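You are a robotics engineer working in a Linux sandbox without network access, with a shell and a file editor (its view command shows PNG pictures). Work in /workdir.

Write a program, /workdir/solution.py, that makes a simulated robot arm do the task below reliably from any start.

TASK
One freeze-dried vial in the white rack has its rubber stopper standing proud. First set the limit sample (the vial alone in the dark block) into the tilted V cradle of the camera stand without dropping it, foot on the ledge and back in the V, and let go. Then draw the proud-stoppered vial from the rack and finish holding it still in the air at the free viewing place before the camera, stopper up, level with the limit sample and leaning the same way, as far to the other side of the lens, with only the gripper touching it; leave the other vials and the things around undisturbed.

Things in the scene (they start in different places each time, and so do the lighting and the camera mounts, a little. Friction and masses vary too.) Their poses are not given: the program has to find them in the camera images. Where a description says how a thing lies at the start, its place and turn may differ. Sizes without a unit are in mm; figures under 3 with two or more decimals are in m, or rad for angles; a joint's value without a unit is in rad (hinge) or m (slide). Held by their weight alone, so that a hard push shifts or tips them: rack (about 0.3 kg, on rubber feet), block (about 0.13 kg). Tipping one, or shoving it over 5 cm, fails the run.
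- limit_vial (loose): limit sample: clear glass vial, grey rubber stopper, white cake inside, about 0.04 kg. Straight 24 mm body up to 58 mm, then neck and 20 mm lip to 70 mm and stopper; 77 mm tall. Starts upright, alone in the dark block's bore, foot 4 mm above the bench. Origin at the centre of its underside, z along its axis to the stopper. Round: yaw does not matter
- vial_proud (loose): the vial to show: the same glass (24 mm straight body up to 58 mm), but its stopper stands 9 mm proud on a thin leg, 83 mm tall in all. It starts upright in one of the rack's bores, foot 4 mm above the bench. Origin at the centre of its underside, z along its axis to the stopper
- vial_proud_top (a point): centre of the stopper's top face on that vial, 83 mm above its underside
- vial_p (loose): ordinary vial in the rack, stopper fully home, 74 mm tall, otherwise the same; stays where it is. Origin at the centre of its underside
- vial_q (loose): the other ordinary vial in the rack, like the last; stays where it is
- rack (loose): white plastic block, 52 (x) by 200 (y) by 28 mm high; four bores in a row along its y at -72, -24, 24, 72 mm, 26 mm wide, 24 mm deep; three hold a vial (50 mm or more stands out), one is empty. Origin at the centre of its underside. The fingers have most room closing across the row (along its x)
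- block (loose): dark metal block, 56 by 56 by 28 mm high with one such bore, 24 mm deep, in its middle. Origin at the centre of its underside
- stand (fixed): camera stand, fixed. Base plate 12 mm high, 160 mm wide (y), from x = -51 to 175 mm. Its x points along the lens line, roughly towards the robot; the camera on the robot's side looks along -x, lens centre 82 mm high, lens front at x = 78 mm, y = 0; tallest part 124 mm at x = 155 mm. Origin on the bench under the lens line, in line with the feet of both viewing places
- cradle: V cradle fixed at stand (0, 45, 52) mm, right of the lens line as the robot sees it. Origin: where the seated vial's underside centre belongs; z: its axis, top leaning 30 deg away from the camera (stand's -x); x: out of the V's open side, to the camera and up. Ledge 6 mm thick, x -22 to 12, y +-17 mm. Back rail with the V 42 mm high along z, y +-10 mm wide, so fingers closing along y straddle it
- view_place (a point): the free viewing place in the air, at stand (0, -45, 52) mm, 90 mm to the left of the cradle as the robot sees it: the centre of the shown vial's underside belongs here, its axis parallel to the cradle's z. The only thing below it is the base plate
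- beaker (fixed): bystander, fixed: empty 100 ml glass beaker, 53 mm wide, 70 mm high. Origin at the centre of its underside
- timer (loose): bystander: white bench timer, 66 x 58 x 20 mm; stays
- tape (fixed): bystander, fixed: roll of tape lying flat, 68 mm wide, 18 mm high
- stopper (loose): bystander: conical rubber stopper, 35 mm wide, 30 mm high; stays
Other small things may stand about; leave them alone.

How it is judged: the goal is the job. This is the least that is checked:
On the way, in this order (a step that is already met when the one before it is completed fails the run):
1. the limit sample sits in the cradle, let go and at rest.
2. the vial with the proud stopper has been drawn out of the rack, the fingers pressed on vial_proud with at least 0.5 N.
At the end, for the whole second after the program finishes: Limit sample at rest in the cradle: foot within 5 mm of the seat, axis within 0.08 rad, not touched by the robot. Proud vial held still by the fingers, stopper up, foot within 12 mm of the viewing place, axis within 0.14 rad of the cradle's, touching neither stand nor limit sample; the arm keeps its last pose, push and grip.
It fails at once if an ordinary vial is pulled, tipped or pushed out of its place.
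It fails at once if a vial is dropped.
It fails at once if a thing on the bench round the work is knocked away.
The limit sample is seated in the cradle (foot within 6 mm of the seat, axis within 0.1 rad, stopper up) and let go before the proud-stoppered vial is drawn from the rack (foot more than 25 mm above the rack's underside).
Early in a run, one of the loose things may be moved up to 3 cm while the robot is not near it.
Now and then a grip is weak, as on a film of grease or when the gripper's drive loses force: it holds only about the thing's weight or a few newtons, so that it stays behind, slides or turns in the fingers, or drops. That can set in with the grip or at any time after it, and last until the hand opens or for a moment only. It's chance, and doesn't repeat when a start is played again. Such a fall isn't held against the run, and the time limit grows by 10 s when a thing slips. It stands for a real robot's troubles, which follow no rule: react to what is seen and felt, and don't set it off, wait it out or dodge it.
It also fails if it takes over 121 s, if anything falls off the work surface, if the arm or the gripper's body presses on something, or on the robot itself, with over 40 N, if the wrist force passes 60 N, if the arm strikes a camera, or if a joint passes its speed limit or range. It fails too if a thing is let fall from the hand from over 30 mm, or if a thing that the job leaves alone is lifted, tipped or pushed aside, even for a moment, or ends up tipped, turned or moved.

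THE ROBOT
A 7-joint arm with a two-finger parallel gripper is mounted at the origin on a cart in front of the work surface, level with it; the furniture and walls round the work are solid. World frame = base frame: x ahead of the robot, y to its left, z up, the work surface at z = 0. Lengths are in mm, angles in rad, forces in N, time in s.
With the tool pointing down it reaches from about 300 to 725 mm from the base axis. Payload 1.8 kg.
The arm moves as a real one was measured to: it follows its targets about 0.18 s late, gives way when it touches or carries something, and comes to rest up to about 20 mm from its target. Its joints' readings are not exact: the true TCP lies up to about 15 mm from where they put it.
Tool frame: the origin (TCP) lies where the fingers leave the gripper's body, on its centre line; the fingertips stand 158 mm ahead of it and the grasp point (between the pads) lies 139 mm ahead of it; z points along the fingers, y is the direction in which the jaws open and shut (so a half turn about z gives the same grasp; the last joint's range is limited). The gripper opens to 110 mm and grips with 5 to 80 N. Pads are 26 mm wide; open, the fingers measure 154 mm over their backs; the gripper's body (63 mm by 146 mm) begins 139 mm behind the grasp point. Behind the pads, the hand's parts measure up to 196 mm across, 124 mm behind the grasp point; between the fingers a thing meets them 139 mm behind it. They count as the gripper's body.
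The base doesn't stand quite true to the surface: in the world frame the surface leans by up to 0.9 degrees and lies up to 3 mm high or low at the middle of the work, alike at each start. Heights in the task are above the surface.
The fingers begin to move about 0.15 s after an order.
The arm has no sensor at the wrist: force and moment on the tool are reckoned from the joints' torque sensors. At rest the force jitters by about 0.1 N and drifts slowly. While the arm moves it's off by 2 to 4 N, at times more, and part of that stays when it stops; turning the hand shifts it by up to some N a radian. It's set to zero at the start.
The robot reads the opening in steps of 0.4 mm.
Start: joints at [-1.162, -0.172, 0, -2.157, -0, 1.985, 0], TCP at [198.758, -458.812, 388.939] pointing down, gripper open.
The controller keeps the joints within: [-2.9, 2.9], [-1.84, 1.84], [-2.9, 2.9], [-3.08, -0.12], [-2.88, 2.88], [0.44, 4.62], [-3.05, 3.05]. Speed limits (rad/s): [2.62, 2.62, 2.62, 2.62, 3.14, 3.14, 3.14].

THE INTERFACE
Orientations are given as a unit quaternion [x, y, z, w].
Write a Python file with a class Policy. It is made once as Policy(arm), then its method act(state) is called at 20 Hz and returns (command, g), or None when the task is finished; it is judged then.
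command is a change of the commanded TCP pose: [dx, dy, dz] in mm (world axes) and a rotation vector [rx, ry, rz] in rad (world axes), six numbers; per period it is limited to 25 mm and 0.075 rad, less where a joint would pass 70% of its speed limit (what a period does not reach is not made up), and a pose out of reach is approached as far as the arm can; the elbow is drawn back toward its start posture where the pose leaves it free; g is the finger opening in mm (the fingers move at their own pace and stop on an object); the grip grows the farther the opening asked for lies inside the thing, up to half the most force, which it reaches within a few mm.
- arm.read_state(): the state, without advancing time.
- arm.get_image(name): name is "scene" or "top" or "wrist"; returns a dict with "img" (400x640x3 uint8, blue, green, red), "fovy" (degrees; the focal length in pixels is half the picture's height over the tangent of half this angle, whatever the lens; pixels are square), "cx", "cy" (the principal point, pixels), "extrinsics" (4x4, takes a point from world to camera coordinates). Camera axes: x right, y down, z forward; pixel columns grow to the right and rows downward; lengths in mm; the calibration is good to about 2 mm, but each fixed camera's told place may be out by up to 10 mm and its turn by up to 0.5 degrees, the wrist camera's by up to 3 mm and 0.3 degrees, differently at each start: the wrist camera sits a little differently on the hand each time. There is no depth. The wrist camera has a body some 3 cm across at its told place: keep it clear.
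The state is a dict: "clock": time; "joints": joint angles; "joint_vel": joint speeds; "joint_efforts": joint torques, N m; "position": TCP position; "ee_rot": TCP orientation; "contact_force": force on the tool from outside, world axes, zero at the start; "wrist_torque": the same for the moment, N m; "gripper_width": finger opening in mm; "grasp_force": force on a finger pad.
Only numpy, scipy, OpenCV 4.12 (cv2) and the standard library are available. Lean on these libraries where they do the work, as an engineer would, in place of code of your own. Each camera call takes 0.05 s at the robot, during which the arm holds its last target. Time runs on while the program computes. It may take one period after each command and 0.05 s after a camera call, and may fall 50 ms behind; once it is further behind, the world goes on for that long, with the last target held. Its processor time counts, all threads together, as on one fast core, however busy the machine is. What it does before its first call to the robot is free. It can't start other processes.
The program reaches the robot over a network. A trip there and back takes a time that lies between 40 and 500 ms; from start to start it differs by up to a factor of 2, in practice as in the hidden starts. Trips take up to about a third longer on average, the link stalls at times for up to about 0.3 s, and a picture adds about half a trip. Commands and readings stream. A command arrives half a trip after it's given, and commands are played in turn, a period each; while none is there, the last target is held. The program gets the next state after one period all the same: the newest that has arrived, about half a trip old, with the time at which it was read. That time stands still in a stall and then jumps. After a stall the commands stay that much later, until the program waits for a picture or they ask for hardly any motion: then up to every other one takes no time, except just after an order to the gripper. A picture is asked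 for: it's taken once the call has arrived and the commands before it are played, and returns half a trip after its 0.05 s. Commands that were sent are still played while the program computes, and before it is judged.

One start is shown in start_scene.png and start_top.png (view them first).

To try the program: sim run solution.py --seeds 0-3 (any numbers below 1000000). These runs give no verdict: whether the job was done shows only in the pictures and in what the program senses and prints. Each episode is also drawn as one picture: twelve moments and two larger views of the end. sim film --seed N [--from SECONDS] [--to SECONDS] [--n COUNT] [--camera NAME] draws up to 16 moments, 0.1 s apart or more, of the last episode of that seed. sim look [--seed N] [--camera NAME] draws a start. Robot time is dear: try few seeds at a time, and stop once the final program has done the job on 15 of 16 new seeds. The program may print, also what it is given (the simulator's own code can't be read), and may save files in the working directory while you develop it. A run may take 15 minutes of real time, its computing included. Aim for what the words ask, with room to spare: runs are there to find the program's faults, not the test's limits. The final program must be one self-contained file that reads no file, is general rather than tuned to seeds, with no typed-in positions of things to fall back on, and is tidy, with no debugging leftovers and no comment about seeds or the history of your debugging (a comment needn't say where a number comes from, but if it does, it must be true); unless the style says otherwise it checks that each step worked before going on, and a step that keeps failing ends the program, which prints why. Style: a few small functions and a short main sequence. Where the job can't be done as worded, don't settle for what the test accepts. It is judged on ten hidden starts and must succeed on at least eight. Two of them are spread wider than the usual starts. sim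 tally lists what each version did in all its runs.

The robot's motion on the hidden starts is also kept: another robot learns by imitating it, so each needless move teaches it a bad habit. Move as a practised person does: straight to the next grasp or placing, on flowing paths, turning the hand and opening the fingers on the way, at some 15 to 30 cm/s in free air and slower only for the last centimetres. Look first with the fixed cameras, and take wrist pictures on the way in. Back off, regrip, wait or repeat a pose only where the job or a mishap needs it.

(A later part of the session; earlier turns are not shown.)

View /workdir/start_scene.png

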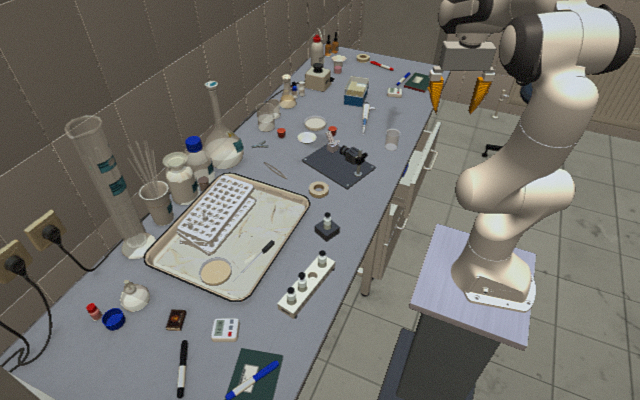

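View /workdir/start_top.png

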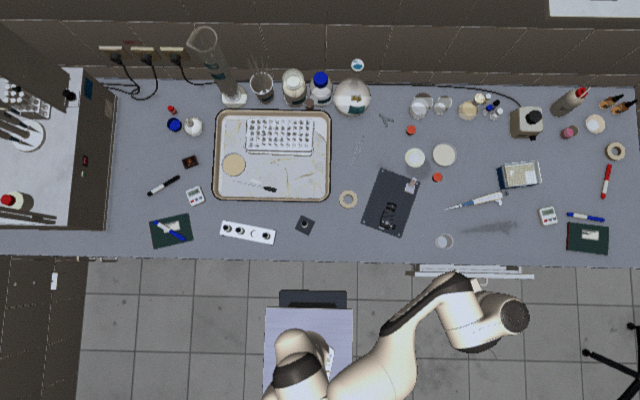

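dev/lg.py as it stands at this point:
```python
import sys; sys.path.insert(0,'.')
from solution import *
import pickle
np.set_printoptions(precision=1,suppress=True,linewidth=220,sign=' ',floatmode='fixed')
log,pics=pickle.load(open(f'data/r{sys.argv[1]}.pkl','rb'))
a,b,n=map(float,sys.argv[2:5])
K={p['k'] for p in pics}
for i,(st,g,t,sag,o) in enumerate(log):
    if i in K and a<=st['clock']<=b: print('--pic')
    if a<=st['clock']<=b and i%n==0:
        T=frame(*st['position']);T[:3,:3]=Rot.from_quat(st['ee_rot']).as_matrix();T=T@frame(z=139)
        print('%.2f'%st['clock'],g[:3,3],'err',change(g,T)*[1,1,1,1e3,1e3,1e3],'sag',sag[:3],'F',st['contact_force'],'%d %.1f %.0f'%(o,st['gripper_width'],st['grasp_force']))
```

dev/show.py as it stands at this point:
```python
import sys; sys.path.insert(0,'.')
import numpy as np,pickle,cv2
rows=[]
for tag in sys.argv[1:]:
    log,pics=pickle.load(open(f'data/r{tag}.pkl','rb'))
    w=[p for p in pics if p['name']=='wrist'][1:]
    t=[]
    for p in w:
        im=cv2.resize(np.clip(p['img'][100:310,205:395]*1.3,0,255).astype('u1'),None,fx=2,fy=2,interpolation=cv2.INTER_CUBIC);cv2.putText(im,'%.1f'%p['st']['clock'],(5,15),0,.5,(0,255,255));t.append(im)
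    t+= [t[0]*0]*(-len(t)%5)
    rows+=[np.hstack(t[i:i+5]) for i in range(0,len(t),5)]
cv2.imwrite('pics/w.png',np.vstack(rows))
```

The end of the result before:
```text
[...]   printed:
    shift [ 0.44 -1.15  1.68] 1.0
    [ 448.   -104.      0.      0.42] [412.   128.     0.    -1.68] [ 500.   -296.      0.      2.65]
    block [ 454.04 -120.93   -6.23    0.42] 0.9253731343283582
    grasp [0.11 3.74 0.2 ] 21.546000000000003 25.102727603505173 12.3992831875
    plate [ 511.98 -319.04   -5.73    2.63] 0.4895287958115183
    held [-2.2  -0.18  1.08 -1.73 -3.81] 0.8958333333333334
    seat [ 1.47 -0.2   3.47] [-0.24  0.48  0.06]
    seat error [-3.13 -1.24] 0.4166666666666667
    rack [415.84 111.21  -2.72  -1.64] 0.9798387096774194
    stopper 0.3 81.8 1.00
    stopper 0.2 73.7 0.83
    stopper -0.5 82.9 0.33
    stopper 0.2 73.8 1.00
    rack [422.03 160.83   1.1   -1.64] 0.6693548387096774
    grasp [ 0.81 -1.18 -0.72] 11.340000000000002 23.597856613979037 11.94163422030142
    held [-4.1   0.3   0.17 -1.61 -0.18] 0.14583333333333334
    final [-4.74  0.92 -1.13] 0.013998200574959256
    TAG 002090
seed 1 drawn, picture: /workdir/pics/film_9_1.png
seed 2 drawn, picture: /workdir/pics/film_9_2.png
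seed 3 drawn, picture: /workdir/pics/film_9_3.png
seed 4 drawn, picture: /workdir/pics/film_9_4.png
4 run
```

```bash
cd /workdir; sed -i 's/\[100:310,205:395\]/[90:330,205:395]/; s/%5/%7/; s/i+5\]/i+7]/; s/len(t),5/len(t),7/; s/fx=2,fy=2/fx=1.5,fy=1.5/' dev/show.py; python3 dev/show.py 979751 035884 011707 002090; python3 dev/lg.py 035884 5 18 3
```

View /workdir/pics/w.png

View /workdir/pics/film_9_4.png

```text
5.03 [ 444.6 -101.3  134.7] err [ -53.6 -120.6   52.5  -62.2   34.8 -428.9] sag [-0.4 -0.7 -0.3] F [-2.1  1.4 -0.8] 110 110.0 0
5.19 [446.4 -92.8 130.9] err [ -47.7 -113.8   51.3  -34.3   17.3 -335.7] sag [-0.5 -0.6 -0.3] F [-2.4  0.5  1.6] 110 110.0 0
--pic
5.38 [446.5 -92.6 130.8] err [ -38.4  -95.3   42.4  -14.7    3.9 -230.3] sag [ -8.3 -19.7   8.1] F [-4.8  0.4  1.5] 56 110.0 0
6.32 [446.3 -92.2 128.7] err [-6.3  6.7  1.6 12.0 15.4 40.2] sag [-7.8 -6.8  3.7] F [-1.2  0.6  0.5] 56 110.0 0
6.48 [445.4 -89.8 117.5] err [-5.4  4.3 12.9 11.9 15.3 40.2] sag [-7.4 -0.3  1.6] F [-1.6  0.7  0.3] 56 110.0 0
6.59 [445.7 -83.6 100.5] err [-5.7 -1.9 29.9 11.9 15.3 40.2] sag [-7.3  3.0  0.5] F [-1.6  0.8  0.4] 56 110.0 0
6.67 [448.6 -73.5  85.4] err [ -8.6 -11.8  45.0  11.8  14.6  41.5] sag [-7.5  3.5  0.4] F [-2.3 -0.7  0.4] 56 110.0 0
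6.92 [451.4 -65.0  74.7] err [ -5.1 -13.0  52.0  10.7   5.6  51.1] sag [-8.0  2.1  1.2] F [-2.2  2.0  0.6] 56 60.5 0
7.06 [453.0 -60.2  68.7] err [ -3.2 -22.9  54.0   5.0  -0.3  32.4] sag [-7.3  2.7  1.0] F [-2.7  0.5  1.7] 56 56.3 0
7.22 [454.4 -56.1  63.5] err [ -3.5 -28.9  46.6   3.2  -8.0  14.2] sag [-5.6  3.2  1.2] F [-4.2  0.2  1.2] 56 55.9 0
7.38 [455.7 -52.0  58.3] err [ -3.4 -24.7  34.7   4.6  -8.5   9.5] sag [-4.6  3.4  1.6] F [-2.3  1.7  0.2] 56 55.9 0
7.53 [456.7 -48.8  54.3] err [ -2.0 -16.5  24.5   6.2  -3.5  13.0] sag [-4.2  3.6  1.8] F [-2.5 -0.0  0.1] 56 55.9 0
7.65 [457.1 -47.7  53.0] err [ -0.9 -12.3  18.8   7.0  -0.4  13.4] sag [-4.1  3.8  2.1] F [-3.2  0.7 -0.3] 56 55.9 0
7.80 [457.1 -47.6  52.9] err [-0.1 -9.3 13.6  7.1  0.3  9.7] sag [-3.9  3.9  2.1] F [-2.9  1.3 -0.7] 8 55.9 0
7.92 [457.1 -47.6  52.9] err [ 0.2 -7.0 10.3  6.4 -0.1  6.7] sag [-3.9  3.9  2.1] F [-2.6 -0.1  0.1] 8 55.9 0
8.12 [457.1 -47.6  52.9] err [ 0.9 -2.1  4.5  4.5  0.2  4.7] sag [-3.9  3.9  2.1] F [-2.9  1.1  2.3] 8 55.9 0
8.28 [457.1 -47.6  52.9] err [ 1.1  0.1  1.5  2.8  0.9  4.1] sag [-3.9  3.9  2.1] F [-3.3  0.9  0.9] 8 55.9 0
8.43 [457.1 -47.6  52.9] err [ 1.2  0.6  0.5  1.5  0.9  3.3] sag [-3.9  3.9  2.1] F [-2.6  0.8  0.7] 8 46.9 0
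8.57 [457.1 -47.6  53.0] err [ 1.2  0.4  0.5  1.5  0.7  2.7] sag [-3.5  4.0  2.3] F [-2.8  0.5  0.2] 8 20.8 40
8.71 [457.1 -47.6  55.5] err [ 1.2  0.3 -2.0  1.8  0.5  2.1] sag [-3.1  4.1  2.4] F [-2.8  0.4  0.2] 8 20.8 40
8.88 [457.1 -47.6  63.5] err [  1.2   0.3 -10.0   2.1   0.4   1.7] sag [-2.9  4.1  2.5] F [-2.6  0.3  0.3] 8 20.8 40
9.03 [457.1 -47.6  76.7] err [  1.3   0.3 -23.3   2.3   0.1   1.4] sag [-2.8  4.1  2.6] F [-2.6  0.2  0.2] 8 20.8 40
9.12 [457.1 -47.6 103.4] err [  1.3   0.3 -49.9   2.4   0.0   1.2] sag [-2.7  4.1  2.6] F [-2.6  0.3  0.6] 8 20.8 40
9.26 [458.0 -49.4 137.8] err [  0.3   2.0 -84.4   5.7  -1.1  12.2] sag [-2.4  4.2  2.5] F [-2.5  0.2  0.1] 8 20.8 40
9.48 [463.7 -60.5 156.8] err [  -5.1   12.6 -102.9   24.1   -9.4   82.0] sag [-2.0  4.2  1.5] F [-3.3  0.2 -0.1] 8 20.8 40
9.62 [472.9 -80.6 160.6] err [ -12.4   31.7 -103.2   50.8  -31.9  206.3] sag [-1.4  3.8  0.8] F [-4.2  1.5 -0.2] 8 20.8 40
9.78 [ 481.8 -102.8  162.3] err [-19.1  52.1 -90.4  72.1 -57.8 342.2] sag [-1.0  3.6  0.7] F [-3.4  1.8 -1.7] 8 20.8 40
9.93 [ 489.6 -125.9  164.0] err [-25.0  74.4 -62.3  98.6 -83.3 468.5] sag [-0.6  3.4  0.6] F [-3.3  0.7 -0.4] 8 20.8 40
10.06 [ 496.3 -149.7  165.7] err [ -27.1   94.1  -36.7  110.8 -117.2  574.6] sag [-0.2  3.0  0.5] F [-3.1  2.0 -0.2] 8 20.8 40
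10.22 [ 501.8 -174.4  167.4] err [ -24.5  107.9  -12.6  116.4 -145.5  626.4] sag [ 0.2  2.9  0.3] F [-2.0  1.6  1.3] 8 20.8 40
10.35 [ 506.2 -199.8  169.2] err [ -22.6  116.1   -7.2  108.6 -164.8  656.6] sag [ 0.4  2.9  0.3] F [-2.8  2.0  0.1] 8 20.8 40
10.51 [ 509.2 -225.8  170.9] err [ -19.2  118.3  -10.0   90.2 -174.3  652.1] sag [ 0.4  2.9  0.3] F [-3.0  1.9 -0.2] 8 20.8 40
10.67 [ 511.0 -252.4  172.6] err [ -14.5  120.5  -13.0   70.6 -181.3  644.5] sag [ 0.5  3.0  0.2] F [-1.4  3.7  1.0] 8 20.8 40
10.83 [ 511.4 -279.5  174.3] err [  -9.2  121.8  -13.6   46.6 -182.0  630.6] sag [ 0.5  3.0  0.2] F [-2.3  0.1 -0.1] 8 20.8 40
10.97 [ 510.4 -307.1  176.0] err [  -6.4  128.4  -14.6   24.9 -187.7  645.0] sag [ 0.6  3.0  0.1] F [-0.7  1.9  0.5] 8 20.8 40
11.06 [ 508.0 -335.0  177.7] err [  -4.2  142.0  -15.6    5.8 -202.6  695.5] sag [ 0.6  3.0  0.0] F [-0.8  2.6 -1.4] 8 20.8 40
11.28 [ 504.2 -363.3  179.4] err [  -1.5  135.6  -10.9  -27.1 -184.6  637.1] sag [ 0.5  3.0 -0.0] F [-0.7  3.7  2.2] 8 20.8 40
11.40 [ 499.0 -390.9  181.1] err [   3.4  142.0   -8.8  -50.8 -186.3  654.0] sag [ 0.4  3.0 -0.1] F [-1.5  2.8  0.3] 8 20.8 40
11.54 [ 495.0 -408.5  182.1] err [   7.3  134.0   -7.2  -68.7 -169.8  609.4] sag [ 0.3  3.0 -0.0] F [-1.9  1.5 -0.4] 8 20.8 40
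11.72 [ 494.1 -412.0  182.3] err [  10.1  101.7   -5.1  -82.1 -136.9  462.7] sag [ 0.2  3.0 -0.0] F [ 0.5  1.8  0.6] 8 20.8 40
--pic
12.71 [ 494.1 -412.1  182.2] err [  2.0  -1.2  -3.7 -23.2 -35.8   8.3] sag [ 2.2 16.2 -1.5] F [-0.1 -0.7 -0.1] 8 20.8 40
12.86 [ 494.9 -414.3  178.3] err [  1.2   1.0   0.4 -22.3 -35.7   6.7] sag [ 2.2  9.1 -2.6] F [-0.2 -0.5 -0.2] 8 20.8 40
12.99 [ 497.5 -421.6  165.5] err [ -1.3   8.2  13.2 -19.3 -35.0   2.5] sag [ 2.2  5.5 -3.1] F [-0.3 -0.5 -0.1] 8 20.8 40
13.09 [ 500.7 -431.0  148.9] err [ -4.5  17.6  29.8 -15.4 -34.0  -2.9] sag [ 2.2  4.1 -3.3] F [-0.1 -0.5 -0.3] 8 20.8 40
13.28 [ 503.7 -439.7  133.7] err [ -9.6  25.6  45.4  -3.5 -24.2 -31.5] sag [ 2.1  3.5 -3.4] F [-0.1  1.5 -0.7] 8 20.8 40
13.45 [ 505.9 -444.3  125.0] err [-11.8  24.5  56.9   6.0  -9.4 -49.4] sag [ 1.8  4.3 -3.1] F [-0.9 -1.3  0.3] 8 20.8 40
13.61 [ 507.7 -445.8  121.4] err [-13.0  25.1  55.0   9.6  -2.5 -48.4] sag [ 1.9  4.1 -3.2] F [ 0.5  0.4  0.0] 8 20.8 40
13.76 [ 509.3 -447.0  118.3] err [-15.5  26.2  44.7  18.8  12.1 -45.5] sag [ 1.2  4.4 -3.6] F [ 1.3  0.5 -1.4] 8 20.8 40
13.90 [ 511.0 -448.2  115.1] err [-14.9  22.3  32.2  19.2  16.2 -37.3] sag [ 0.4  5.4 -4.1] F [ 0.8  0.8  0.0] 8 20.8 40
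13.98 [ 512.7 -449.4  112.0] err [-15.1  19.0  26.1  17.7  16.7 -32.8] sag [-0.5  6.5 -4.6] F [ 0.1  1.7 -1.9] 8 20.8 40
14.20 [ 514.4 -450.6  108.9] err [-13.7  12.0  13.2  18.9  20.3 -31.9] sag [-1.7  8.0 -5.1] F [ 1.2  0.3 -0.3] 8 20.8 40
14.32 [ 516.1 -451.7  105.8] err [-13.2  11.2  13.8  18.3  20.3 -29.5] sag [-2.3  8.7 -5.4] F [ 0.6  1.6 -0.7] 8 20.8 40
14.51 [ 517.8 -452.9  102.6] err [-12.0   9.8  16.3  13.8  16.7 -23.6] sag [-2.3  8.5 -4.6] F [ 0.6  0.4 -0.5] 8 20.8 40
14.57 [ 519.5 -454.1   99.5] err [-12.8  10.1  19.0  12.1  15.4 -21.4] sag [-2.7  8.7 -3.4] F [ 0.2  1.9  0.3] 8 20.8 40
14.81 [ 521.1 -455.3   96.4] err [-10.5   7.8  18.5   4.8  10.0 -11.1] sag [-2.7  8.6 -2.6] F [-0.8  0.8 -1.0] 8 20.8 40
14.95 [ 522.2 -456.1   93.2] err [-9.2  6.3 18.7  0.8  6.9 -6.4] sag [-2.8  8.6 -2.4] F [ 0.4  0.8 -0.7] 8 20.8 40
15.07 [ 521.8 -455.7   89.8] err [-7.3  4.6 19.5 -1.0  5.6 -4.3] sag [-2.8  8.6 -2.4] F [-0.9  2.7 -0.1] 8 20.8 40
15.17 [ 520.7 -455.0   86.7] err [-5.2  3.0 20.3 -1.7  5.2 -3.1] sag [-2.8  8.6 -2.4] F [-2.0  1.1 -0.1] 8 20.8 40
15.41 [ 520.1 -454.5   85.0] err [-2.5  0.7 16.7 -2.5  4.9 -1.2] sag [-2.8  8.6 -2.4] F [-3.8  6.2  6.3] 8 20.8 40
15.56 [ 520.0 -454.5   84.7] err [-2.4  0.7 17.0 -2.5  4.9 -1.2] sag [-2.8  8.6 -2.4] F [-4.0  6.3  7.2] 8 20.8 40
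15.70 [ 520.0 -454.5   84.7] err [-2.4  0.7 16.9 -2.4  5.0 -1.2] sag [-2.8  8.6 -2.4] F [-4.1  6.4  8.5] 8 20.8 40
15.85 [ 520.0 -454.5   84.7] err [-2.4  0.7 16.8 -2.3  5.1 -1.2] sag [-2.8  8.6 -2.4] F [-4.5  6.7  9.8] 8 20.8 40
15.91 [ 520.0 -454.5   84.7] err [-2.4  0.7 16.8 -2.3  5.1 -1.2] sag [-2.8  8.6 -2.4] F [-4.5  6.8 10.2] 56 20.8 40
16.12 [ 520.0 -454.5   84.7] err [-2.4  0.7 16.7 -2.3  5.1 -1.2] sag [-2.8  8.6 -2.4] F [-4.6  6.8 10.7] 56 20.8 40
16.28 [ 519.9 -454.4   85.4] err [-2.3  0.7 16.1 -2.2  5.1 -1.2] sag [-2.8  8.6 -2.4] F [-4.5  6.8 10.6] 56 20.8 40
16.44 [ 518.7 -453.5   93.2] err [-1.2 -0.2  8.3 -2.3  5.1 -1.2] sag [-2.8  8.6 -2.4] F [-4.5  6.9 10.6] 56 20.8 40
16.59 [ 516.2 -451.6  110.3] err [  2.6  -3.5 -12.8  -4.9   2.4  -1.0] sag [-2.8  8.6 -2.4] F [-0.7  1.7  1.5] 56 49.5 0
16.73 [ 513.3 -449.4  129.4] err [  5.8  -6.0 -40.5  -3.8   3.9  -0.8] sag [-2.8  8.6 -2.4] F [ 0.2 -0.6 -0.8] 56 55.6 0
16.79 [ 510.4 -447.2  148.5] err [  8.6  -8.1 -62.6  -2.9   5.0  -0.7] sag [-2.8  8.6 -2.4] F [-0.1 -1.2 -1.1] 56 55.9 0
17.05 [ 508.2 -445.5  163.6] err [ 13.0 -11.7 -76.3  -6.2   1.3  -0.7] sag [-2.8  8.6 -2.4] F [-0.4 -0.3 -2.0] 56 55.9 0
17.18 [ 507.4 -444.9  168.7] err [ 17.1 -15.3 -73.9 -14.5  -8.1  -0.7] sag [-2.8  8.6 -2.4] F [-0.7 -0.3 -1.6] 56 55.9 0
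--pic
17.35 [ 507.4 -444.9  168.9] err [ 18.3 -16.5 -59.5 -21.2 -15.9  -0.8] sag [  0.9   5.3 -14.3] F [-0.6  0.9 -0.2] 110 55.9 0
```

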